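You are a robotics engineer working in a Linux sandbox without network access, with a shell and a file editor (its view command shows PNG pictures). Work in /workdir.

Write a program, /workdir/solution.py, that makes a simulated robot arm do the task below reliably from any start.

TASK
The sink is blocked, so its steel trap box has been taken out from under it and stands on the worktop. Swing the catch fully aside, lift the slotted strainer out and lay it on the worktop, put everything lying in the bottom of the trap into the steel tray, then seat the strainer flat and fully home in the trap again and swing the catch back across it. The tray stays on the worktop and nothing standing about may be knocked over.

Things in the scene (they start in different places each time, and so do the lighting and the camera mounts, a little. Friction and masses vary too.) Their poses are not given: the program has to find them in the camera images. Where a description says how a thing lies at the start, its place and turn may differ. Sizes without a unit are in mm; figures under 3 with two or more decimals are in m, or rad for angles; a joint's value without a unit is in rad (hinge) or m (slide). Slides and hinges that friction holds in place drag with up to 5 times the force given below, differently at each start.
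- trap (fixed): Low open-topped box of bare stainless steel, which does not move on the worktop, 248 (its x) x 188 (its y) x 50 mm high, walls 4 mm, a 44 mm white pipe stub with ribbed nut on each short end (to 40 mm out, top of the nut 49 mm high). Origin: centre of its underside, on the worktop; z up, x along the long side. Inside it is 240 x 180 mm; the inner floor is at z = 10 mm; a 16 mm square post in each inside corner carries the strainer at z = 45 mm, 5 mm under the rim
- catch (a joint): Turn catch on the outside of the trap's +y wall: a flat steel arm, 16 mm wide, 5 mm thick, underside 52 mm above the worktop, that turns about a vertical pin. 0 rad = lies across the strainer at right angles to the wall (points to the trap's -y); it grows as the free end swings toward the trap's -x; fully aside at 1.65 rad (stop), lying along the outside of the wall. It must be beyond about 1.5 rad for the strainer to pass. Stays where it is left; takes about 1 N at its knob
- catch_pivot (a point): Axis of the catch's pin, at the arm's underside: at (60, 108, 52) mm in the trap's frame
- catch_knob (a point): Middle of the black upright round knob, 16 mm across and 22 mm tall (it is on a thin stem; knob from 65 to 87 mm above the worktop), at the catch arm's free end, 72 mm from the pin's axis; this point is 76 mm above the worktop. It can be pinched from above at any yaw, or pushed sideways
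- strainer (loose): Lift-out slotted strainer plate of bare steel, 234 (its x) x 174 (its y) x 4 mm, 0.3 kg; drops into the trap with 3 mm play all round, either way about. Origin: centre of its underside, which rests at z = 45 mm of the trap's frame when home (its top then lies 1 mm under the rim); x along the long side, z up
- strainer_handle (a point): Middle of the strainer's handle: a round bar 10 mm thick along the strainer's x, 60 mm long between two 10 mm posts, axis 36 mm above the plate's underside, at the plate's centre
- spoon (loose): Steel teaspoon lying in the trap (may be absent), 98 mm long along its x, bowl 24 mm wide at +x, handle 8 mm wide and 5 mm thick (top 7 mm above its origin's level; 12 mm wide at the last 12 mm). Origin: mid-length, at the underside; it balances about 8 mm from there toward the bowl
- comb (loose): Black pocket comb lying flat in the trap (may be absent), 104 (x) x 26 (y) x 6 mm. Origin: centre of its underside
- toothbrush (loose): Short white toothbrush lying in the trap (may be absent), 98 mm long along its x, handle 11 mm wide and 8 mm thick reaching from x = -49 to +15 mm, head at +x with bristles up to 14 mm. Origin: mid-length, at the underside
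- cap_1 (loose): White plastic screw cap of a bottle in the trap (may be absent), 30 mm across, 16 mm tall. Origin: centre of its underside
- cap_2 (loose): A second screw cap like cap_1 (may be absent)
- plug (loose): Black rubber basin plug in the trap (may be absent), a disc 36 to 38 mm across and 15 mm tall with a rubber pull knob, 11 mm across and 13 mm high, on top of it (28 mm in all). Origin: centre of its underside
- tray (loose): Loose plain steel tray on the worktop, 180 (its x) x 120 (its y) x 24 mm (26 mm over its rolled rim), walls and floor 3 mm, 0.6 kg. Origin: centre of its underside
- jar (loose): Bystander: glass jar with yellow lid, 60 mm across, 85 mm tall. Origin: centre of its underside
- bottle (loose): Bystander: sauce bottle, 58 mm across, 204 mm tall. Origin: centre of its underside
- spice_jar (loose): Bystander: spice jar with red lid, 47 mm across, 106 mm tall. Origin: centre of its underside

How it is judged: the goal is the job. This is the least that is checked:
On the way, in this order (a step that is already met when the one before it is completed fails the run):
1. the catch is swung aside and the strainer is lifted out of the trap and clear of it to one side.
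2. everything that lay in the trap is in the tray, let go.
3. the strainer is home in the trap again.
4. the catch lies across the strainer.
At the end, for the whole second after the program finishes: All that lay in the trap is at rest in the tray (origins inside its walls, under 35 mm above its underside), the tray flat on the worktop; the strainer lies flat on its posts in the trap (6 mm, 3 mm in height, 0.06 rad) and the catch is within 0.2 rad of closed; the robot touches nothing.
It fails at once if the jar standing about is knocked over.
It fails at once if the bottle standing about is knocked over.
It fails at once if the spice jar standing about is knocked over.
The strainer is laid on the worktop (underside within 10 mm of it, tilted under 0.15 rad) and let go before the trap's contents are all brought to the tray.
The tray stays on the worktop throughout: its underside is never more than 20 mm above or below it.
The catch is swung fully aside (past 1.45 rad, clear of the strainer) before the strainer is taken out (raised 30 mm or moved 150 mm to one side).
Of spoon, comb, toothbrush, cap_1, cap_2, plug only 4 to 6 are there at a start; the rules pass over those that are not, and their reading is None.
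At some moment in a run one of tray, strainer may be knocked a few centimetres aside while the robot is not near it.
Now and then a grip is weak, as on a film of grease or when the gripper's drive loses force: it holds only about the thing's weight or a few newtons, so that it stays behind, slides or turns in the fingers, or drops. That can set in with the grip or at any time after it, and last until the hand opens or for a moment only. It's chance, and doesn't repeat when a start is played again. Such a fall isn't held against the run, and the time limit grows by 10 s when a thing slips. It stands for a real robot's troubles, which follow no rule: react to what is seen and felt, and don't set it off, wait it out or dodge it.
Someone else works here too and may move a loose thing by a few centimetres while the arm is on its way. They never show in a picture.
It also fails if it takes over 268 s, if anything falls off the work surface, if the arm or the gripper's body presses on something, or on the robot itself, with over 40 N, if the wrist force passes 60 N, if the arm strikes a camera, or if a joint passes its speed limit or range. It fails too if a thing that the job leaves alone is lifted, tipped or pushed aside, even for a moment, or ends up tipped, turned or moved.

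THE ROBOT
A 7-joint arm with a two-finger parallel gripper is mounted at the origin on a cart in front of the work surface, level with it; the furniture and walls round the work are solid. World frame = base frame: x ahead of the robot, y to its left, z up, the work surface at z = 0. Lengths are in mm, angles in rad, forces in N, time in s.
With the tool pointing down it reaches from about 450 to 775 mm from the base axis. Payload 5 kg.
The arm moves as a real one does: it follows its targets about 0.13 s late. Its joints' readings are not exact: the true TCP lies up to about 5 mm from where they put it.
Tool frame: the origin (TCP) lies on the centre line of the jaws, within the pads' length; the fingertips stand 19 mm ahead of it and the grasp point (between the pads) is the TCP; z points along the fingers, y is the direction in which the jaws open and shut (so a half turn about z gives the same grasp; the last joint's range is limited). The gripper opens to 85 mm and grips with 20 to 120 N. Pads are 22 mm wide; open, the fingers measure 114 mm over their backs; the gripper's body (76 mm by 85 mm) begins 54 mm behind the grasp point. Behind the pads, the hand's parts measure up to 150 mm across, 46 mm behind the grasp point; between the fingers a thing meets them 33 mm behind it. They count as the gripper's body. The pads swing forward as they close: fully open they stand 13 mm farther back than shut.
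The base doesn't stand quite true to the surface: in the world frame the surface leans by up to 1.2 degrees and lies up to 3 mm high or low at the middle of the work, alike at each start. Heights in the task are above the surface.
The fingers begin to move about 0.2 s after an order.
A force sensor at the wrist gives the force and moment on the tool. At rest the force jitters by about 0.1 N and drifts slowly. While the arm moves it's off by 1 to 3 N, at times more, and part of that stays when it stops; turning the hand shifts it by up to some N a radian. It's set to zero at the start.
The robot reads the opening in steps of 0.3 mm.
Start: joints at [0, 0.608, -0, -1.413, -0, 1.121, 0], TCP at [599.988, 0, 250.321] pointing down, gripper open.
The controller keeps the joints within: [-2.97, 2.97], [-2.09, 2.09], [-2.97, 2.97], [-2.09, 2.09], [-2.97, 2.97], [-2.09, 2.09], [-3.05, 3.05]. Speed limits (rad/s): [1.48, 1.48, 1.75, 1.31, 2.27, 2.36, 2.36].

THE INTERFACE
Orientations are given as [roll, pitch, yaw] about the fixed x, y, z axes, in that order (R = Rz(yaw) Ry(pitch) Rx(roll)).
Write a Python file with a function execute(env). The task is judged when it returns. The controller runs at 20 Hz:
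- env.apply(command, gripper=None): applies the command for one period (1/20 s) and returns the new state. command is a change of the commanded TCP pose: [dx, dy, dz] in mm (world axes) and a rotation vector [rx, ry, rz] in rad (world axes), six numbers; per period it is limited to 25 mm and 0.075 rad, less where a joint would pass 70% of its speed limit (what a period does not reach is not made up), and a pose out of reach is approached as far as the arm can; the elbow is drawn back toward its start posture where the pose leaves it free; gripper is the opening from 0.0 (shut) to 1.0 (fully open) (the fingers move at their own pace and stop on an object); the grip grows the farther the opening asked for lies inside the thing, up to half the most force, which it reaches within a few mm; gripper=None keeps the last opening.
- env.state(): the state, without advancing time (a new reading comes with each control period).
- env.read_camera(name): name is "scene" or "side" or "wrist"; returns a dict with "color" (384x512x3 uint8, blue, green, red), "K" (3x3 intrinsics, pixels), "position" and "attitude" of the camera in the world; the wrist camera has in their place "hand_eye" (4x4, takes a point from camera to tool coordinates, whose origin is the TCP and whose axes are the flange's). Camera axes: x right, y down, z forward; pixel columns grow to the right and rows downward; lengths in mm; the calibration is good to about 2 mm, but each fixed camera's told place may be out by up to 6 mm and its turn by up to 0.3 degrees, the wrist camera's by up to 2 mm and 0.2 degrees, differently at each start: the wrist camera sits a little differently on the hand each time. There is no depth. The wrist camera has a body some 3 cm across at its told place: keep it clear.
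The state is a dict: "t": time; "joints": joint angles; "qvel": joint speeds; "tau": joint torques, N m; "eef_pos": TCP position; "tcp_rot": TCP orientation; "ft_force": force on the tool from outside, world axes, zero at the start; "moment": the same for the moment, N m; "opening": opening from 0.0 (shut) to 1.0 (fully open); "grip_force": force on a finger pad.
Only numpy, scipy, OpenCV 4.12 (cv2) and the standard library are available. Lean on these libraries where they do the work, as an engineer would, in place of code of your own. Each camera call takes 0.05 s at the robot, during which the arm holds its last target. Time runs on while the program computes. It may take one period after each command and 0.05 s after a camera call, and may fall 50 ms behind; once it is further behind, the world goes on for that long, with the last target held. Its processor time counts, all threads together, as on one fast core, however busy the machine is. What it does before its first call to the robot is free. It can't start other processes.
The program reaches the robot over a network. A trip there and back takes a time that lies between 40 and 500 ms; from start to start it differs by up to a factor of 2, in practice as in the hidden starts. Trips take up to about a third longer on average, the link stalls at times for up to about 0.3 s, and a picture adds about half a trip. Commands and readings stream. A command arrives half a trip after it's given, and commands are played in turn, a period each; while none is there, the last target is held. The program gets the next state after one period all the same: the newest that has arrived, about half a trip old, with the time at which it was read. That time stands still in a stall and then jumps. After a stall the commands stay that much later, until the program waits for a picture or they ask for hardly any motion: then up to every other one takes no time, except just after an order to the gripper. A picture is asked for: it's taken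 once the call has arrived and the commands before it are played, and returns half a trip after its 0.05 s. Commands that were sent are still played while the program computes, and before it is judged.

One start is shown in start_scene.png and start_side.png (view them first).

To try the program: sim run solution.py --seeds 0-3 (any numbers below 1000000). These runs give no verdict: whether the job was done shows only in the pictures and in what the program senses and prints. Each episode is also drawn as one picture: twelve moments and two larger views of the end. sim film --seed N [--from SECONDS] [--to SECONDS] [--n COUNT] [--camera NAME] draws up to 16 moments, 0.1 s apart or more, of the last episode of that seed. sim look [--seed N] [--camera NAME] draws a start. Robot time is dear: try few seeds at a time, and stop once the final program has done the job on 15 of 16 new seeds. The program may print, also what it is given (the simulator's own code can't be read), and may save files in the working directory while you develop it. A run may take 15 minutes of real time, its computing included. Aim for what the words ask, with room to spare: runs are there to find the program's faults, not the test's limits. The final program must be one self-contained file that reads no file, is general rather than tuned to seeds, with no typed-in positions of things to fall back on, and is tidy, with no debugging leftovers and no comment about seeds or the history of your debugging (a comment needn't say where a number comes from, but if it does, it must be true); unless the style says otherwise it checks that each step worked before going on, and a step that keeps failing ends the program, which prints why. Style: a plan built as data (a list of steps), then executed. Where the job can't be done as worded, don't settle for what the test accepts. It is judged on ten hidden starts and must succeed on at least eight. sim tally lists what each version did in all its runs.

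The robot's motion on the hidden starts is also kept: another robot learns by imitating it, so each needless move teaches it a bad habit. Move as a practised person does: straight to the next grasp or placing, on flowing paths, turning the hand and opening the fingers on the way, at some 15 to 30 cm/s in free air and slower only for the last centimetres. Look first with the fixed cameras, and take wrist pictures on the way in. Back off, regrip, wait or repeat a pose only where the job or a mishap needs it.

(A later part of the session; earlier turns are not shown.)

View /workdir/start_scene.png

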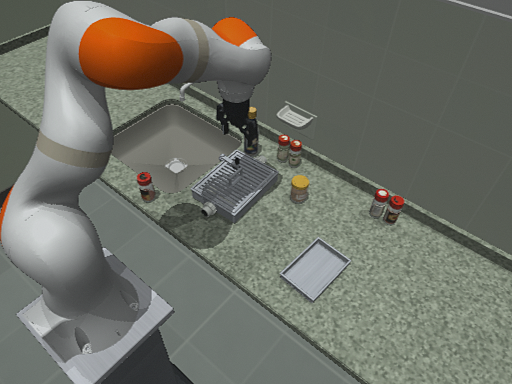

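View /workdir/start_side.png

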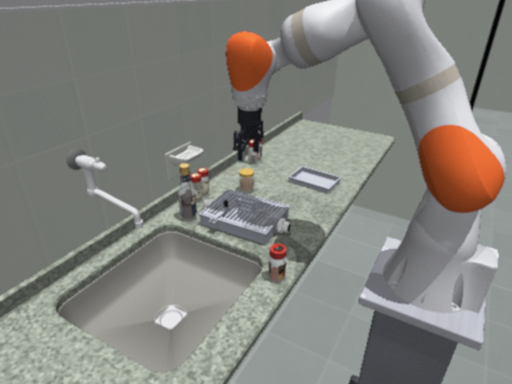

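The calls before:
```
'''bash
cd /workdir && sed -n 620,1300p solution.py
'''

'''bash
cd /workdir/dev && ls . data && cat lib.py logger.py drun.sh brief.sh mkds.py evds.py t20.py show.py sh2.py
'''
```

```text
    for yaw in yaws:
        cos, sin = np.cos(yaw), np.sin(yaw)
        parts = []
        for part in outline:
            cells = np.round(np.c_[part[:, 0] * cos - part[:, 1] * sin, part[:, 0] * sin + part[:, 1] * cos,
                                   (part[:, 2] + yaw) * DIRECTIONS / (2 * np.pi)]).astype(int)
            total = np.zeros((i1 - i0, j1 - j0), np.float32)
            for i, j, direction in cells.tolist():
                total += responses[direction % DIRECTIONS, i0 + i:i1 + i, j0 + j:j1 + j]
            parts.append(total / len(part))
        score = 0.7 * sum(parts) / len(parts) + 0.3 * np.minimum.reduce(parts)
        i, j = np.unravel_index(score.argmax(), score.shape)
        if score[i, j] > best[0]:
            best = (score[i, j], i0 + i, j0 + j, yaw)
    return best


def match_look(picture, basin, look, others=(), near=None, leeway=(45, 0.42)):
    """Best (score, pose) of a thing on a basin's floor, anywhere or near a pose, but not where others lie."""
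    pad, limits = int(np.hypot(*look.size[:2]) / 2) + 8, np.array([basin.half_x, basin.half_y])
    low, high, yaws = -limits + 5, limits - 5, np.arange(0, look.turns or 0.01, 0.08)
    if near is not None:
        centre = np.clip(local(basin.pose, near[:3])[:2], low, high).astype(int)
        low, high = np.maximum(low, centre - leeway[0]), np.minimum(high, centre + leeway[0])
        if look.turns:
            yaws = near[3] - basin.pose[3] + np.linspace(-leeway[1], leeway[1], 13)
    origin, shape = low - pad, tuple((high - low + 2 * pad + 1).tolist())
    eye = local(basin.pose, picture.pose[:3, 3])
    responses = []
    for level in look.levels:
        view = picture.plan_view(picture.tones(), place(basin.pose, *origin, basin.floor + level), shape)
        for axis, cells in enumerate((view, view.swapaxes(0, 1))):
            ray, z = origin[axis] + np.arange(len(cells)) - eye[axis], basin.floor + level
            for height in (basin.floor, max(basin.rim, z)):
                cells[np.abs(eye[axis] + ray * (eye[2] - height) / (eye[2] - z)) > limits[axis] + 1] = np.nan
        responses.append(edge_responses(view, look))
    responses, lower = responses[0], responses[-1]
    if len(look.levels) > 1:
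        x, y = np.ogrid[:shape[0], :shape[1]]
        for k, angle in enumerate(np.arange(DIRECTIONS) * 2 * np.pi / DIRECTIONS):
            facing = (eye[0] - origin[0] - x) * np.cos(angle) + (eye[1] - origin[1] - y) * np.sin(angle) > 0
            np.maximum(responses[k], lower[k], out=responses[k], where=facing)
    taken = np.zeros(shape, np.uint8)
    for other in others:
        for x, y, radius, _ in thing_posts(other):
            cell = np.round(local(basin.pose, [x, y, 0])[:2] - origin).astype(int)
            cv2.circle(taken, cell[::-1].tolist(), int(radius + 1), 1, -1)
    responses[:, taken > 0] = 0
    score, i, j, yaw = match_outline(responses, look.outline, (pad, shape[0] - pad, pad, shape[1] - pad), yaws)
    if look.turns:
        score, i, j, yaw = match_outline(responses, look.outline, (i - 2, i + 3, j - 2, j + 3), yaw + np.arange(-4, 5) * 0.012)
    return score, place(basin.pose, origin[0] + i, origin[1] + j, basin.floor, yaw)


def find_thing(picture, basin, name, others=(), near=None, look=None, ease=0.0):
    look = look or LOOKS[name]
    score, pose = match_look(picture, basin, look, others, near)
    print("   match", name, round(float(score), 2), np.round(relative(basin.pose, pose), 2))
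    return Thing(name, pose, *look.size, score - look.score) if score > look.score - ease else None


def find_stray(picture, name):
    """The largest small patch that is not worktop, in a picture from which all known things have been hidden."""
    corner, shape = (FRONT_EDGE + 8, -760, 6, 0), (int(BACK_EDGE - FRONT_EDGE) - 20, int(SINK_EDGE) + 750)
    black = np.isnan(picture.chroma) & ~np.isnan(picture.grey)
    lack = np.where(black, 0.08, np.nan_to_num(picture.levels[1] - picture.chroma)).astype(np.float32)
    lack = cv2.GaussianBlur(np.nan_to_num(picture.plan_view(lack, corner, shape)), (0, 0), 1.5)
    mask = cv2.morphologyEx(np.uint8(lack > 0.034), cv2.MORPH_OPEN, np.ones((4, 4)))
    mask = cv2.morphologyEx(mask, cv2.MORPH_CLOSE, np.ones((5, 5)))
    length, width, height = LOOKS[name].size
    patches = cv2.findContours(mask, cv2.RETR_EXTERNAL, cv2.CHAIN_APPROX_SIMPLE)[0]
    for patch in sorted(patches, key=cv2.contourArea, reverse=True):
        (x, y), sides, angle = cv2.minAreaRect(np.ascontiguousarray(patch[..., ::-1]))
        if cv2.contourArea(patch) > 220 and 0.5 * length < max(sides) < length + 30 and min(sides) < 52:
            yaw = np.radians(angle) + (sides[1] > sides[0]) * np.pi / 2
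            pose = np.array([corner[0] + x, corner[1] + y, 0, yaw])
            return Thing(name, pose, max(sides), min(sides) if length < 50 else width, height)
    return None


# ---------------------------------------------------------------- room to move
# An obstacle is a set of upright posts, one per row: x, y, radius, height of the top.


def posts_at(pose, posts):
    posts = np.array(posts, float)
    posts[:, [0, 1, 3]] = world(pose, posts[:, [0, 1, 3]])
    return posts


def fence(pose, length, width, radius, top):
    ends = corners(length, width, top)
    line = np.concatenate([np.linspace(a, b, int(np.linalg.norm(b - a) / 7), endpoint=False)
                           for a, b in zip(ends, np.roll(ends, -1, 0))])
    return posts_at(pose, np.insert(line, 2, radius, axis=1))


def thing_posts(thing):
    end = (thing.length - thing.width) / 2
    posts = [[x, 0, thing.width / 2, thing.height] for x in np.linspace(-end, end, int(end / 3) + 1 + (end > 0))]
    if thing.name == "spoon":
        posts += [[x, 0, 12, thing.height] for x in (-37, 37)]
    return posts_at(thing.pose, posts)


def posts_of(things):
    return np.concatenate([np.empty((0, 4))] + [thing_posts(thing) for thing in things])


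def offsets_from(poses, posts):
    """Each post's x, y and top in the frame of each pose."""
    poses = np.atleast_2d(poses)
    dx, dy = posts[:, 0] - poses[:, :1], posts[:, 1] - poses[:, 1:2]
    cos, sin = np.cos(poses[:, 3:4]), np.sin(poses[:, 3:4])
    return dx * cos + dy * sin, dy * cos - dx * sin, posts[:, 3] - poses[:, 2:3]


def gap_to(sideways, rise):
    """Distance to a post that is so far off sideways and whose top is so far above a part's underside."""
    return np.where(rise < 0, np.hypot(np.maximum(sideways, 0), rise), sideways)


def hand_clearance(poses, opening, posts):
    x, y, rise = offsets_from(poses, posts)
    tip, gap = tip_reach(opening), opening / 2
    tiers = [(0, 11, gap + 8), (12, 11, gap + 14.5), (38, 12, gap + 19), (44, 19, gap + 33),
             (60, 20, max(gap + 33, 55)), (72, 39, max(gap + 33, 68))]
    gaps = [gap_to(box_distance(x, y, half_x, half_y) - posts[:, 2], rise + tip - height)
            for height, half_x, half_y in tiers]
    camera_and_wrist = [(77, 24, 22, 102), (45, 14, 25, 110), (0, 0, 55, 140), (0, 0, 90, 200)]
    gaps += [gap_to(np.hypot(x - cx, y - cy) - radius - posts[:, 2], rise - height)
             for cx, cy, radius, height in camera_and_wrist]
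    return np.min(gaps, axis=(0, 2))


def box_clearance(poses, size, posts):
    x, y, rise = offsets_from(poses, posts)
    return gap_to(box_distance(x, y, size[0] / 2, size[1] / 2) - posts[:, 2], rise).min(1)


def is_round(thing):
    return thing.length < thing.width + 7


def plan_grasp(thing, posts, yaws):
    """A hand pose and opening with room for the fingers and little turning from and to the given yaws."""
    best = (np.inf, None, None, None)
    grasps = np.concatenate([turns_of(place(thing.pose, shift, 0, 0), np.pi / 12 if is_round(thing) else np.pi)
                             for shift in ((0, -12, 12, -24, 24) if thing.length > 60 else (0,))])
    effort = (np.abs(grasps[:, 3] - yaws[0]) + np.abs(wrap(grasps[:, 3] - yaws[1], np.pi))
              + np.linalg.norm(grasps[:, :2] - thing.pose[:2], axis=1) / 6)
    posts = posts[np.hypot(*(posts[:, :2] - thing.pose[:2]).T) < np.where(posts[:, 3] > 100, 200, 110)]
    posts = np.r_[posts, [[0, 0, 1, 0]]]
    for play, penalty in ((16, 0), (11, 2), (7, 5)):
        opening = thing.width + play
        grasps[:, 2] = thing.pose[2] + tip_reach(thing.width) + (1.5 if thing.height < 15 else 4.0)
        room = hand_clearance(grasps, opening, posts)
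        cost = effort + penalty + 0.3 * np.maximum(9 - room, 0) + 2 * np.maximum(4 - room, 0)
        if cost.min() < best[0]:
            best = (cost.min(), grasps[cost.argmin()].copy(), opening, room[cost.argmin()])
    print("   grasp", np.round(best[1], 2), best[2], round(best[3], 1))
    return best[1:]


# ---------------------------------------------------------------- the job


class Job:
    """What the robot knows about the scene, and the actions and checks that the plan is made of."""

    def __init__(self, env):
        self.arm = Arm(env)
        self.levels, self.scene_error = {}, np.zeros(2)
        self.trap = self.tray = self.bystanders = self.catch = None
        self.strainer, self.strainer_sure = None, True
        self.bar_in_hand = np.r_[-BAR_GRIP, 0, 0, 0]
        self.loose = []  # things still to be put in the tray
        self.stowed = []  # things in the tray, with poses in the tray's frame
        self.lost_at = None  # where the hand was when it missed or lost the thing it is dealing with
        self.felt = False  # whether that thing has been between the fingers, and so surely exists
        self.in_hand = None  # that thing and its pose in the hand's frame
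        self.illusions = []  # matches that turned out to be nothing
        self.tray_in_doubt = False  # whether things in the tray may lie elsewhere than noted

    # ---- what is where

    def look(self, name="wrist"):
        picture = self.arm.picture(name)
        picture.levels = self.levels.get(name)
        if name == "scene":
            picture.pose[:2, 3] -= self.scene_error
        return picture

    def survey(self):
        scene, side, wrist = self.look("scene"), self.look("side"), self.look()
        scene.measure_levels()
        rough = search_box(scene, TRAP_SIZE, (420, 760, -350, SINK_EDGE), np.arange(-0.64, 0.65, 0.08))
        self.levels = {"scene": scene.measure_levels(rough), "wrist": wrist.measure_levels(rough)}
        from_afar, _ = fit_outline(scene, rough, TRAP_HULL)
        self.trap, support = fit_outline(wrist, from_afar, TRAP_HULL, reaches=(14, 5, 3))
        if support < 15:
            raise StepFailed("the trap is not to be seen")
        error = from_afar[:2] - self.trap[:2]
        scene.pose[:2, 3] -= error
        self.scene_error += error
        rough = search_box(scene, TRAY_SIZE, (400, 760, -650, 100), np.arange(0, np.pi, 0.12), [(self.trap, 330, 220)])
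        self.tray, support = fit_outline(scene, rough, TRAY_HULL)
        if support < 8:
            raise StepFailed("the tray is not to be seen")
        self.bystanders = find_bystanders(scene, side)
        self.catch = catch_angle(wrist, self.trap)
        self.strainer = np.r_[above(self.trap, SEAT), 0, 0]

    def trap_basin(self):
        return Basin(self.trap, 120, 90, 10, 52)

    def tray_basin(self):
        return Basin(self.tray, 87, 57, 3, 26)

    def tray_contents(self):
        return [thing._replace(pose=place(self.tray, *thing.pose)) for thing in self.stowed]

    def trap_posts(self):
        parts = [[a * 112, b * 82, 11.5, SEAT] for a in (-1, 1) for b in (-1, 1)]
        parts += [[-148, 0, 24, 49], [148, 0, 24, 49], [60, 108, 14, 62]]
        knob = [[*knob_place(self.trap, self.catch)[:2], 8, 87]]
        return np.r_[fence(self.trap, 244, 184, 3.5, 52), posts_at(self.trap, parts), knob]

    def tray_posts(self):
        return fence(self.tray, 177, 117, 3, 26)

    def obstacles(self):
        handle = posts_at(self.strainer, [[x, 0, 6, BAR + 5] for x in range(-35, 36, 10)])
        plate = fence(self.strainer, 226, 166, 4, 4)[::2]
        return np.r_[self.trap_posts(), self.tray_posts(), handle, plate, self.bystanders]

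    def hide_known(self, picture, strainer=True):
        """Leaves only what should be bare worktop in the picture."""
        bodies = [world(self.trap, corners(256, 196, 0, 53)), world(self.trap, corners(336, 58, 0, 52)),
                  world(self.trap, corners(106, 40, 30, 64, 0) + [27, 110, 0]),
                  knob_place(self.trap, self.catch) + corners(22, 22, 55, 89), world(self.tray, corners(190, 130, 0, 28))]
        bodies += [corners(2 * radius + 12, 2 * radius + 12, 0, top + 4) + [x, y, 0] for x, y, radius, top in self.bystanders]
        bodies += [world(self.strainer, corners(242, 182, 0, 6))] if strainer else []
        picture.hide(bodies)
        top = [[x, y, 0] for x in (FRONT_EDGE + 5, BACK_EDGE) for y in (-1000, SINK_EDGE - 5)]
        picture.grey[~picture.cover([top])] = picture.chroma[~picture.cover([top])] = np.nan
        return picture

    def find_tray(self, picture):
        """Updates the tray's pose; if it has been pushed, what is in it may have slid."""
        pose = find_box(picture, self.tray, TRAY_SIZE, TRAY_HULL, [(self.trap, 256, 196), (self.strainer, 234, 174)])
        if pose is not None:
            print("   tray shift", np.round(pose - self.tray, 2))
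            self.tray_in_doubt |= bool(self.stowed) and np.hypot(*(pose - self.tray)[:2]) > 7
            self.tray = pose
        return pose is not None

    # ---- getting about

    def travel(self, goal, opening=None, then=(), stop=None):
        """Up, across and down in one motion, as low as the things in between allow."""
        arm, posts, goal = self.arm, self.obstacles(), within_reach(goal)
        if np.abs((goal - arm.pose) * [1, 1, 1, 100]).max() < 1 and not then:
            return True
        widest, margin = max(arm.opening, opening or 0), 24 if arm.holding() else 16
        for height in np.arange(max(min(arm.pose[2], goal[2]), 60), 270, 8):
            up, over = (within_reach(above(pose, max(height, pose[2]))) for pose in (arm.pose, goal))
            tall = posts[posts[:, 3] > height - 60]
            if not len(tall) or hand_clearance(along(up, over), widest, tall).min() > margin:
                break
        legs = [Leg(up, 220, 30)] if up[2] > arm.pose[2] + 1 else []
        legs += [Leg(over, blend=30, opening=opening)]
        legs += [Leg(goal, 220, 20)] if over[2] > goal[2] + 1 else []
        return arm.move(*legs, *then, stop=stop)

    def look_down(self, pose, z, back=0.0, opening=None):
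        """A wrist picture from over a pose and somewhat short of it, higher if the hand needs the room."""
        view = within_reach(above(place(pose, -back, 0, 0), z))
        while view[2] < 260 and hand_clearance(view, opening or self.arm.opening, self.bystanders)[0] < 14:
            view[2] += 10
        self.travel(view, opening)
        return self.look()

    # ---- the catch

    def swing_catch(self, end):
        arm = self.arm

        def arc(hold):
< truncated lines 290-406 >
...arm.grip(26)

    def hand_for_plate(self, pose):
        """The hand pose that brings the held strainer to a level pose."""
        yaw = pose[3] - self.bar_in_hand[3]
        return place((pose[0], pose[1], pose[2] + BAR, yaw), *-self.bar_in_hand[:3])

    def choose_site(self):
        """The nearest free piece of worktop with room to spare, if it can be off the way from trap to tray."""
        sites = np.stack(np.meshgrid(np.arange(400, 680, 8), np.arange(-700, 0, 8), 0,
                                     self.trap[3] + np.arange(-1.4, 1.41, 0.2)), -1).reshape(-1, 4)
        cos, sin = np.abs(np.cos(sites[:, 3])), np.abs(np.sin(sites[:, 3]))
        reach, edge = np.hypot(sites[:, 0], sites[:, 1]), sites[:, 0] - 117 * cos - 87 * sin - FRONT_EDGE
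        from_trap, from_tray = (np.hypot(*(sites[:, :2] - pose[:2]).T) for pose in (self.trap, self.tray))
        keep = (reach > 470) & (reach < 790) & (edge > -35) & (from_trap > 190) & (from_tray > 155)
        sites, reach, edge, from_trap = sites[keep], reach[keep], edge[keep], from_trap[keep]
        gaps = np.array([box_clearance(sites, STRAINER_SIZE, posts)
                         for posts in (self.tray_posts()[::2], self.bystanders, self.trap_posts()[::2])])
        lane = np.c_[along(self.trap, self.tray)[:, :2], np.full((14, 2), 20)]
        cost = (from_trap + 80 * np.abs(sites[:, 3] - self.trap[3]) + 250 * (box_clearance(sites, STRAINER_SIZE, lane) < 0)
                + 12 * np.maximum([[45], [50], [25]] - gaps, 0).sum(0) + 30 * np.maximum(24 - gaps, 0).sum(0)
                + 4 * np.maximum(15 - edge, 0) + 4 * np.maximum(reach - 735, 0) + 8 * np.maximum(reach - 765, 0))
        cost[gaps.min(0) < 8] = np.inf
        if not np.isfinite(cost).any():
            raise StepFailed("there is no free place for the strainer")
        print("   site", sites[cost.argmin()], gaps[:, cost.argmin()])
        return sites[cost.argmin()]

    def lay_strainer(self):
        arm = self.arm
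        if arm.empty():
            self.grasp_strainer()
        self.find_tray(self.look("scene"))
        site = self.choose_site()
        hang = -world(self.plate_in_hand(), STRAINER_HULL)[:, 2].min()
        seen = self.carry_strainer(above(self.hand_for_plate(site), hang + 48))
        if box_clearance(site, STRAINER_SIZE, self.tray_posts())[0] < 40:
            self.find_tray(self.look("scene"))
            if box_clearance(site, STRAINER_SIZE, self.tray_posts())[0] < 6:
                raise StepFailed("the tray has been pushed under the strainer")
        level = seen and np.abs(self.bar_in_hand[4:]).max() < 0.03
        goal = above(arm.pose, self.hand_for_plate(above(site, 1.0))[2])
        if seen:
            down = arm.lower(goal, 50 if level else 25, 14 if level else 25)
        else:
            down = arm.lower(above(goal, goal[2] + 20), 25, 20) and arm.lower(goal, 6, 12)
        if not down and arm.pose[2] > goal[2] + 22:
            raise StepFailed("something is in the way under the strainer")
        self.let_go_of_strainer(sure=down and level)
        self.strainer[2] = 0

    def strainer_is_laid(self):
        if not self.strainer_sure:
            self.locate_strainer()
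        return self.strainer_is_flat()

    def seat_strainer(self):
        arm = self.arm
        if arm.empty():
            self.grasp_strainer()
        hover = above(self.hand_for_plate(self.trap), 150)
        if (np.abs(self.bar_in_hand[4:]).max() > 0.08 or not self.carry_strainer(hover)
                or np.abs(self.bar_in_hand[4:]).max() > 0.08):
            self.lay_strainer()
            raise StepFailed("the strainer sat crooked in the fingers and was laid down for a new grip")
        goal = self.hand_for_plate(above(self.trap, SEAT + 1.0))
        down = arm.lower(goal, 30)
        if not down:
            raise StepFailed("the strainer caught on the trap's rim")
        self.let_go_of_strainer(sure=True)

    def strainer_is_home(self):
        """The plate's edges must show within the walls, with the dark gap round them."""
        lid = Basin(self.trap, 135, 105, SEAT, 0)
        score, pose = match_look(self.look_at_lid(28), lid, PLATE, near=self.trap, leeway=(7, 0.05))
        overlap = (np.abs(local(self.trap, world(pose, STRAINER_HULL))[:, :2]) - [120, 90]).max()
        home = score > PLATE.score and overlap < 1.2
        print("   home", round(float(score), 2), np.round(relative(self.trap, pose), 3), round(overlap, 1))
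        self.strainer_sure = home
        return home

    # ---- the small things

    def list_contents(self):
        """Looks into the open trap, from the other side if it has looked before."""
        side = -1 if abs(self.arm.pose[3] - self.trap[3] - np.pi / 2) < 0.01 else 1
        picture = self.look_down(place(self.trap, -10 * side, 0, 0, side * np.pi / 2), 165, 35, 46)
        self.loose = []
        for names in (("comb", "plug", "cap"), ("cap", "toothbrush", "spoon")):
            self.note_newcomers(picture, names)

    def note_newcomers(self, picture, names, ease=0.0):
        """Adds things of these names that are not known yet; of two that claim one place the surer goes first."""
        basin = self.trap_basin()
        wanted = [name for name in names if sum(t.name == name for t in self.loose + self.stowed) < len(SLOTS[name])]
        found = [find_thing(picture, basin, name, self.loose + self.illusions, ease=ease) for name in wanted]
        for thing in sorted(filter(None, found), key=lambda thing: -thing.certainty):
            if self.loose and box_clearance(thing.pose, (thing.length - 10, 1), posts_of(self.loose))[0] < 0:
                thing = find_thing(picture, basin, thing.name, self.loose, ease=ease)
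            self.loose += [thing] if thing else []

    def contents_are_listed(self):
        return len(self.loose) >= 4

    def see_again(self, picture, thing):
        """The thing as it lies in a new picture, or None."""
        if thing.pose[2] < 1:
            return find_stray(self.hide_known(picture), thing.name)
        basin = self.trap_basin() if thing.pose[2] > 7 else self.strainer_basin()
        look = CAP_ON_EDGE if thing.name == "cap" and not is_round(thing) else None
        return find_thing(picture, basin, thing.name, self.others(thing), thing.pose, look, 0.03)

    def others(self, thing):
        return [other for other in self.loose if other is not thing]

    def strainer_basin(self):
        return Basin(place(self.strainer, 0, 0, 0, np.pi / 2), 87, 117, 4, 0)

    def search(self, thing):
        """Finds a thing that was missed or has dropped. Returns it, or None if it lies in the tray."""
        hand, name, others = self.lost_at, thing.name, self.others(thing)
        if self.strainer_sure:
            scene = self.look("scene")
            pose = find_box(scene, self.strainer, STRAINER_SIZE, STRAINER_HULL, [(self.trap, 256, 196), (self.tray, 184, 124)])
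            self.strainer = self.strainer if pose is None else np.r_[pose, 0, 0]
        for spot, z in ((hand, 170), (above(self.trap, 0), 165), (self.tray, 140), (None, 150)):
            if spot is None:
                stray = find_stray(self.hide_known(self.look("scene")), name)
                if stray is None:
                    break
                spot = stray.pose
            picture = self.look_down(np.r_[spot[:3], self.arm.pose[3]], z, 35, 46)
            self.find_tray(picture)
            for look in (None, CAP_ON_EDGE) if name == "cap" else (None,):
                found = find_thing(picture, self.trap_basin(), name, others, look=look, ease=0.03)
                if found:
                    return found
                found = find_thing(picture, self.tray_basin(), name, self.tray_contents(), look=look)
                if found:
                    self.stowed.append(found._replace(pose=relative(self.tray, found.pose)))
                    return None
            on_plate = box_clearance(self.strainer, (330, 270), np.array([[*hand[:2], 0, 99]]))[0] < 0
            found = on_plate and find_thing(picture, self.strainer_basin(), name)
            found = find_stray(self.hide_known(picture), name) or found
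            if found:
                return found
        if not self.felt:
            return None
        if box_clearance(self.tray, (200, 140), np.array([[*hand[:2], 0, 99]]))[0] > 0:
            raise StepFailed(f"the {name} is nowhere to be seen")
        self.stowed.append(thing._replace(pose=relative(self.tray, above(hand, 3))))
        self.tray_in_doubt = True
        return None

    def replace(self, old, new):
        self.loose = self.others(old) + ([new] if new else [])
        return new

    def lose(self, reason):
        self.lost_at = np.r_[self.arm.measured()[:3, 3], self.arm.pose[3]]
        raise StepFailed(reason)

    def pick(self, thing, searched):
        """Grasps a thing; returns its pose in the hand's frame."""
        arm = self.arm

        def plan():
            others = posts_of(self.others(thing))
            release_yaw = self.tray[3] + (thing.name == "cap") * np.pi / 2 if is_round(thing) else arm.pose[3]
            return plan_grasp(thing, np.r_[self.obstacles(), others], (arm.pose[3], release_yaw))

        hand, opening, _ = plan()
        picture = self.look_down(hand, 88, 26 if thing.length > 60 else 12, opening)
        seen = self.see_again(picture, thing)
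        if seen is None and not searched:
            self.lose(f"the {thing.name} is not where it was seen")
        thing = self.replace(thing, seen or thing)
        if thing.pose[2] > 0:
            self.note_newcomers(picture, ["spoon"], -0.07)
        hand, opening, room = plan()
        if room < 0.5:
            raise StepFailed(f"the fingers have no room beside the {thing.name}")
        if abs(hand[3] - arm.pose[3]) > 0.5 or np.hypot(*(hand - arm.pose)[:2]) > 40:
            self.travel(above(hand, 88), opening)
        if not arm.lower(hand, 60 if room > 3 else 20, opening=opening):
            self.lose(f"the fingers met something beside the {thing.name}")
        arm.grip(0)
        print("   gripped", round(arm.opening, 1), np.round(arm.force, 1))
        if arm.empty():
            arm.grip(opening)
            if searched and not self.felt:
                self.illusions.append(thing)
                self.replace(thing, None)
                raise StepFailed(f"what looked like the {thing.name} is only a mark on the floor")
            self.lose(f"the fingers closed on nothing instead of the {thing.name}")
        self.felt = True
        held = relative(hand, thing.pose)
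        return thing, np.array([held[0], 0, held[2], 0 if is_round(thing) else held[3]])

    def plan_release(self, thing, held):
        """A hand pose that sets the thing down in its slot, or as near to that as there is room, and its pose there."""
        arm, contents, opening = self.arm, posts_of(self.tray_contents()), self.arm.opening + 8
        slot = SLOTS[thing.name][min(sum(other.name == thing.name for other in self.stowed), len(SLOTS[thing.name]) - 1)]
        size = (thing.length, thing.length) if thing.length < 60 else (thing.length, max(thing.width, 24))
        half_x, half_y = 87 - size[0] / 2 - 4, min(57 - size[1] / 2 - 4, 57 if thing.length < 60 else 36.5 - thing.width / 2)
        spots = np.r_[[[*slot, 3]], grid(-half_x, half_x, -half_y, half_y, 3, 3).reshape(-1, 3)]
        cost = np.hypot(*(spots[:, :2] - slot).T)
        spots = np.c_[world(self.tray, spots), np.full(len(spots), self.tray[3])]
        if len(contents):
            x, y, _ = offsets_from(spots, contents)
            gaps = box_distance(x, y, (size[0] - size[1]) / 2, 0) - size[1] / 2 - contents[:, 2]
            cost += 15 * np.maximum(2.5 - gaps.min(1), 0)
        spot = spots[cost.argmin()]
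        under = contents[gaps[cost.argmin()] < 1, 3] if len(contents) else []
        spot[2] = max([3, *under, 19 * self.tray_in_doubt]) + (4.0 if thing.height < 15 else 2.5)
        for _ in range(12):
            turns = turns_of(spot, np.pi / 12 if is_round(thing) else np.pi)
            hands = np.array([place(turn, *-held[:3]) for turn in turns])
            room = hand_clearance(hands, opening, np.r_[self.obstacles(), contents])
            if room.max() > 2:
                break
            spot[2] += 2
        best = np.argmin(np.abs(hands[:, 3] - arm.pose[3]) + 0.5 * np.maximum(6 - room, 0) + 9 * (room < 2))
        print("   release", np.round(relative(self.tray, spot), 1), round(room[best], 1))
        return within_reach(hands[best]), above(turns[best] + [0, 0, 0, held[3]], 3)

    def check_tray_contents(self, picture):
        """Finds what is in the tray anew after the tray has been pushed."""
        contents = self.tray_contents()
        seen = []
        for thing in contents:
            seen.append(find_thing(picture, self.tray_basin(), thing.name, [other for other in seen if other], thing.pose))
        self.stowed = [(new or old)._replace(pose=relative(self.tray, (new or old).pose)) for old, new in zip(contents, seen)]
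        self.tray_in_doubt = not all(seen)

    def stow(self, thing, held):
        arm = self.arm
        hand, _ = self.plan_release(thing, held)
        if not self.travel(above(place(hand, -10, 0, 0), 105), stop=arm.empty):
            if np.hypot(*(arm.measured()[:2, 3] - thing.pose[:2])) < 25:
                raise StepFailed(f"the {thing.name} stayed behind")
            self.lose(f"the {thing.name} slipped from the fingers")
        picture = self.look()
        if not self.find_tray(picture):
            picture = self.look_down(np.r_[self.tray[:3], arm.pose[3]], 190, 35)
            if not self.find_tray(picture):
                raise StepFailed("the tray is not to be seen")
        if self.tray_in_doubt:
            self.check_tray_contents(picture)
        hand, pose = self.plan_release(thing, held)
        down = arm.holding() and arm.lower(hand, 35 if self.tray_in_doubt else 70)
        kept = arm.holding()
        if kept:
            arm.grip(arm.opening + 9)
        if not (down and kept):
            self.lose(f"the {thing.name} did not go down cleanly in the tray")
        self.stowed.append(thing._replace(pose=relative(self.tray, pose)))
        self.replace(thing, None)

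    def put_away(self, name=None):
        """Brings every loose thing of this name, or of any name, to the tray."""
        while not self.is_put_away(name):
            thing = [thing for thing in self.loose if name in (None, thing.name)][-1]
            searched = self.lost_at is not None
            if searched:
                thing = self.replace(thing, self.search(thing))
                self.lost_at = None
            if thing:
                if self.arm.empty():
                    self.in_hand = self.pick(thing, searched)
                self.stow(*self.in_hand)
            self.felt = False

    def is_put_away(self, name=None):
        return not any(name in (None, thing.name) for thing in self.loose)
```

```text
.:
brief.sh
core.py
crash3.png
data
drun.sh
ds.py
evds.py
ex1.py
ex2.py
ex2_tail.py
ex3.py
ex4.py
lib.py
logger.py
looks
m1.png
m2.png
m3.png
mkds.py
mont.py
o.png
o2.png
ortho.py
out_a.txt
out_b.txt
out_c.txt
out_ex1.txt
out_ex2.txt
out_ex3.txt
part1.py
part2.py
part2b.py
part3.py
probe.py
rec_ex1.py
rec_ex2.py
rec_ex3.py
rec_solution.py
ren.py
sh2.py
show.py
t1.py
t10.py
t11.py
t12.py
t13.py
t14.py
t15.py
t16.py
t17.py
t18.py
t19.py
t2.py
t20.py
t3.py
t4.py
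t5.py
t6.py
t7.py
t8.py
t9.py
tr.py
v0.py
v1.py

data:
a_22.pkl
a_7.pkl
b_0.pkl
b_1.pkl
b_2.pkl
b_4.pkl
b_5.pkl
b_6.pkl
b_7.pkl
c_3.pkl
ds.pkl
ex1_9.pkl
ex2_3.pkl
ex3_1.pkl
ex3_11.pkl
ex3_14.pkl
ex3_19.pkl
ex3_22.pkl
ex3_7.pkl
start_0.pkl
start_1.pkl
start_10.pkl
start_11.pkl
start_12.pkl
start_13.pkl
start_14.pkl
start_15.pkl
start_16.pkl
start_17.pkl
start_18.pkl
start_19.pkl
start_2.pkl
start_20.pkl
start_21.pkl
start_22.pkl
start_23.pkl
start_3.pkl
start_4.pkl
start_5.pkl
start_6.pkl
start_7.pkl
start_8.pkl
start_9.pkl
import pickle,numpy as np,cv2,sys,time,glob
from mont import mont
np.set_printoptions(precision=2,suppress=True,linewidth=200)
def load(tag): return pickle.load(open(f'/workdir/dev/data/{tag}.pkl','rb'))
def pic(S,rec):
    n,shot,st=rec[:3]
    class E:
        def state(s): return st
        def read_camera(s,n): return shot
    a=S.Arm(E()); p=a.picture(n); p.hand=a.pose; p.opening=a.opening; p.t=st['t']; return p
gam=lambda im:(255*(im/255.)**.6).astype('u1')

# ---- development recorder ----
import pickle as _pk, os as _os, traceback as _tb
_inner = execute
class _Rec:
    def __init__(s, env): s.env=env; s.steps=[]; s.pics=[]; s.notes=[]
    def apply(s,c,gripper=None):
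        st=s.env.apply(c,gripper); s.steps.append((np.array(c),gripper,st))
        if np.linalg.norm(st['ft_force'])>24 and not s.notes: s.notes.append(1); s.dump()
        return st
    def dump(r):
        f='/workdir/dev/data/r_%d.pkl'%_os.getpid()
        _pk.dump(dict(steps=r.steps,pics=r.pics,notes=r.notes),open(f,'wb')); print('LOG',f)
    def state(s): return s.env.state()
    def read_camera(s,n):
        p=s.env.read_camera(n); s.pics.append((n,p,s.env.state(),len(s.steps))); return p
def execute(env):
    global REC
    REC=r=_Rec(env)
    try: _inner(r)
    except Exception: print(_tb.format_exc())
    finally: r.dump()
#!/bin/bash
# usage: drun.sh prog seeds tag
cd /workdir; cat $1 dev/logger.py > dev/rec_$(basename $1)
sim run dev/rec_$(basename $1) --seeds $2 > dev/out_$3.txt 2>&1
python3 - <<P
import re,os
s=None
for l in open('/workdir/dev/out_$3.txt'):
    m=re.match(r'seed (\d+)',l)
    if m: s=m.group(1)
    m=re.search(r'LOG (\S+)',l)
    if m and os.path.exists(m.group(1)): os.rename(m.group(1),f'/workdir/dev/data/$3_{s}.pkl')
P
cat dev/out_$3.txt
#!/bin/bash
grep -vE "LOG|drawn|printed|done: (put any|put what|find|see|swing the catch as|lay)|^       (match|grasp|release|tray shift|gripped|catch|site|strainer \[)" /workdir/dev/out_$1.txt | sed 's/peaks (forces smoothed over 0.04 s; joint_speed as a share of its limit)://'
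from lib import *
import io,contextlib,os
sys.path.insert(0,'/workdir');import solution as S
from ds import GT
GT[14]['spoon']=(74,-33,1.62);GT[11]['spoon']=(73,-35,1.64);GT[22]['toothbrush']=(-71,-31,1.57)
def job(r):
    P={}
    for x in r['pics'][:3]: P[x[0]]=x
    class E:
        def state(s): return P['wrist'][2]
        def read_camera(s,n): return P[n][1]
    j=S.Job(E());j.survey();return j
D=[]
for tag in sys.argv[1:]:
    r=load(tag);j=job(r);T=None
    grips=[]
    for (c0,g0,s0),(c,g,s) in zip(r['steps'],r['steps'][1:]):
        l=S.local(j.trap,s['eef_pos'])
        if g==0 and g0>0 and abs(l[0])<120 and abs(l[1])<90 and l[2]<65: grips.append((s['t'],l))
    for rec in r['pics']:
        if rec[0]!='wrist': continue
        l=S.local(j.trap,rec[2]['eef_pos'])
        if rec[2]['t']<9 or abs(l[0])>125 or abs(l[1])>100 or rec[2]['opening']<.2 or 140<l[2]<155: continue
        p=pic(S,rec);p.levels=j.levels['wrist']
        if T is None:
            if tag.startswith('ex'): T=[S.Thing(m.rstrip('2'),S.place(j.trap,x,y,10,a),*S.LOOKS[m.rstrip('2')].size) for m,(x,y,a) in GT[int(tag.split('_')[1])].items()]
            else:
                with contextlib.redirect_stdout(io.StringIO()):
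                    for names in (("comb", "plug", "cap"), ("cap", "toothbrush", "spoon")): j.note_newcomers(p,names)
                T=j.loose
                if tag=='b_6': T=[t for t in T if t.name!='cap']+[S.Thing('cap',S.place(j.trap,x,y,10),30,30,16) for x,y in((-1,49),(66,52))]
            print(tag,[(t.name,S.relative(j.trap,t.pose)[[0,1,3]].round(1).tolist()) for t in T])
        gone=[t for t in T if any(tt<rec[2]['t'] and np.hypot(*(ll-S.local(j.trap,t.pose[:3]))[:2])<20 for tt,ll in grips)]
        unsure=[t for t in gone if any(tt>rec[2]['t'] and np.hypot(*(ll-S.local(j.trap,t.pose[:3]))[:2])<20 for tt,ll in grips)]
        D.append((tag,rec,j.trap,[tuple(t) for t in T if not any(t is g for g in gone) or any(t is g for g in unsure)]))
pickle.dump(D,open('data/ds.pkl','wb'));print(len(D))
from lib import *
sys.path.insert(0,'/workdir');import solution as S
import multiprocessing as mp
D=[(tag,pic(S,rec),trap,[S.Thing(*t) for t in T]) for tag,rec,trap,T in load('ds')]
rank=dict(comb=0,plug=0,cap=1,toothbrush=2,spoon=2)
def ev(a):
    n,look=a;tp=[];fp=[];er=[]
    for tag,p,trap,T in D:
        b=S.Basin(trap,120,90,10,52)
        for t in T:
            if t.name!=n: continue
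            pts=np.concatenate(look.outline);vis=np.mean(~np.isnan(p.sample(p.grey,p.project(S.world(t.pose,np.c_[pts[:,:2]*1.1,np.full(len(pts),8)]))[None])))
            if vis<.95: continue
            sc,th=S.match_look(p,b,look,[o for o in T if o is not t],t.pose,(12,.2));tp.append((round(float(sc),2),f'{tag}@{p.t:.0f}'));er.append(np.hypot(*(th-t.pose)[:2]))
        mask=[t._replace(width=t.width+4,length=t.length+4) if t.name==n else t for t in T if rank[t.name]<=rank[n]]
        sc,th=S.match_look(p,b,look,mask);fp.append((round(float(sc),2),f'{tag}@{p.t:.0f}'))
    tp.sort();fp.sort(reverse=True)
    return len(tp),[t[0] for t in tp[:6]],[t[1] for t in tp[:2]],[t[0] for t in fp[:5]],fp[0][1],np.sort(er)[::-1][:3].round()
def run(C):
    for c,r in zip(C,mp.Pool(4).map(ev,[c[1:] for c in C])): print(c[:2],*r)
from evds import *
L=S.LOOKS;C=[]
C+=[((bl,c,a,col),'cap',L['cap']._replace(blur=bl,contrast=c,any_step=a,colour=col)) for bl,c,a,col in((1.2,.12,.05,0),(1.2,.12,.05,3),(.9,.06,.05,3),(.9,.06,.1,5),(.9,.06,.03,2),(.9,.04,.06,3))]
C+=[((a,col),'toothbrush',L['toothbrush']._replace(any_step=a,colour=col)) for a,col in((9,0),(.2,0),(.2,6),(.08,3))]
C+=[((a,r,c),'spoon',L['spoon']._replace(any_step=a,run=r,contrast=c)) for a,r,c in((9,3,.012),(.25,3,.012),(.12,3,.012),(.25,0,.015))]
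run(C)
from lib import *
r=load(sys.argv[1]);t0,t1=(float(sys.argv[2]),float(sys.argv[3])) if len(sys.argv)>3 else (0,999);ims=[]
for n,sh,st,_ in r['pics']:
    if t0<=st['t']<=t1 and (n=='wrist' or len(sys.argv)>4):
        im=sh['color'].copy();cv2.putText(im,f"{st['t']:.1f}",(5,375),0,.8,(0,255,255),2);ims.append(im)
mont(ims,5 if len(ims)>12 else 4 if len(ims)>6 else 3,'o.png',.78 if len(ims)>12 else .97 if len(ims)>6 else 1.3)
from lib import *
ims=[]
for a in sys.argv[1:]:
    tag,t=a.split('@');r=load(tag);cam='wrist'
    if t.endswith('s'): cam='scene';t=t[:-1]
    n,sh,st,_=min([p for p in r['pics'] if p[0]==cam],key=lambda p:abs(p[2]['t']-float(t)));im=sh['color'].copy();cv2.putText(im,f"{tag} {st['t']:.1f}",(5,375),0,.8,(0,255,255),2);ims.append(im)
mont(ims,3,'o.png',1.25)
```

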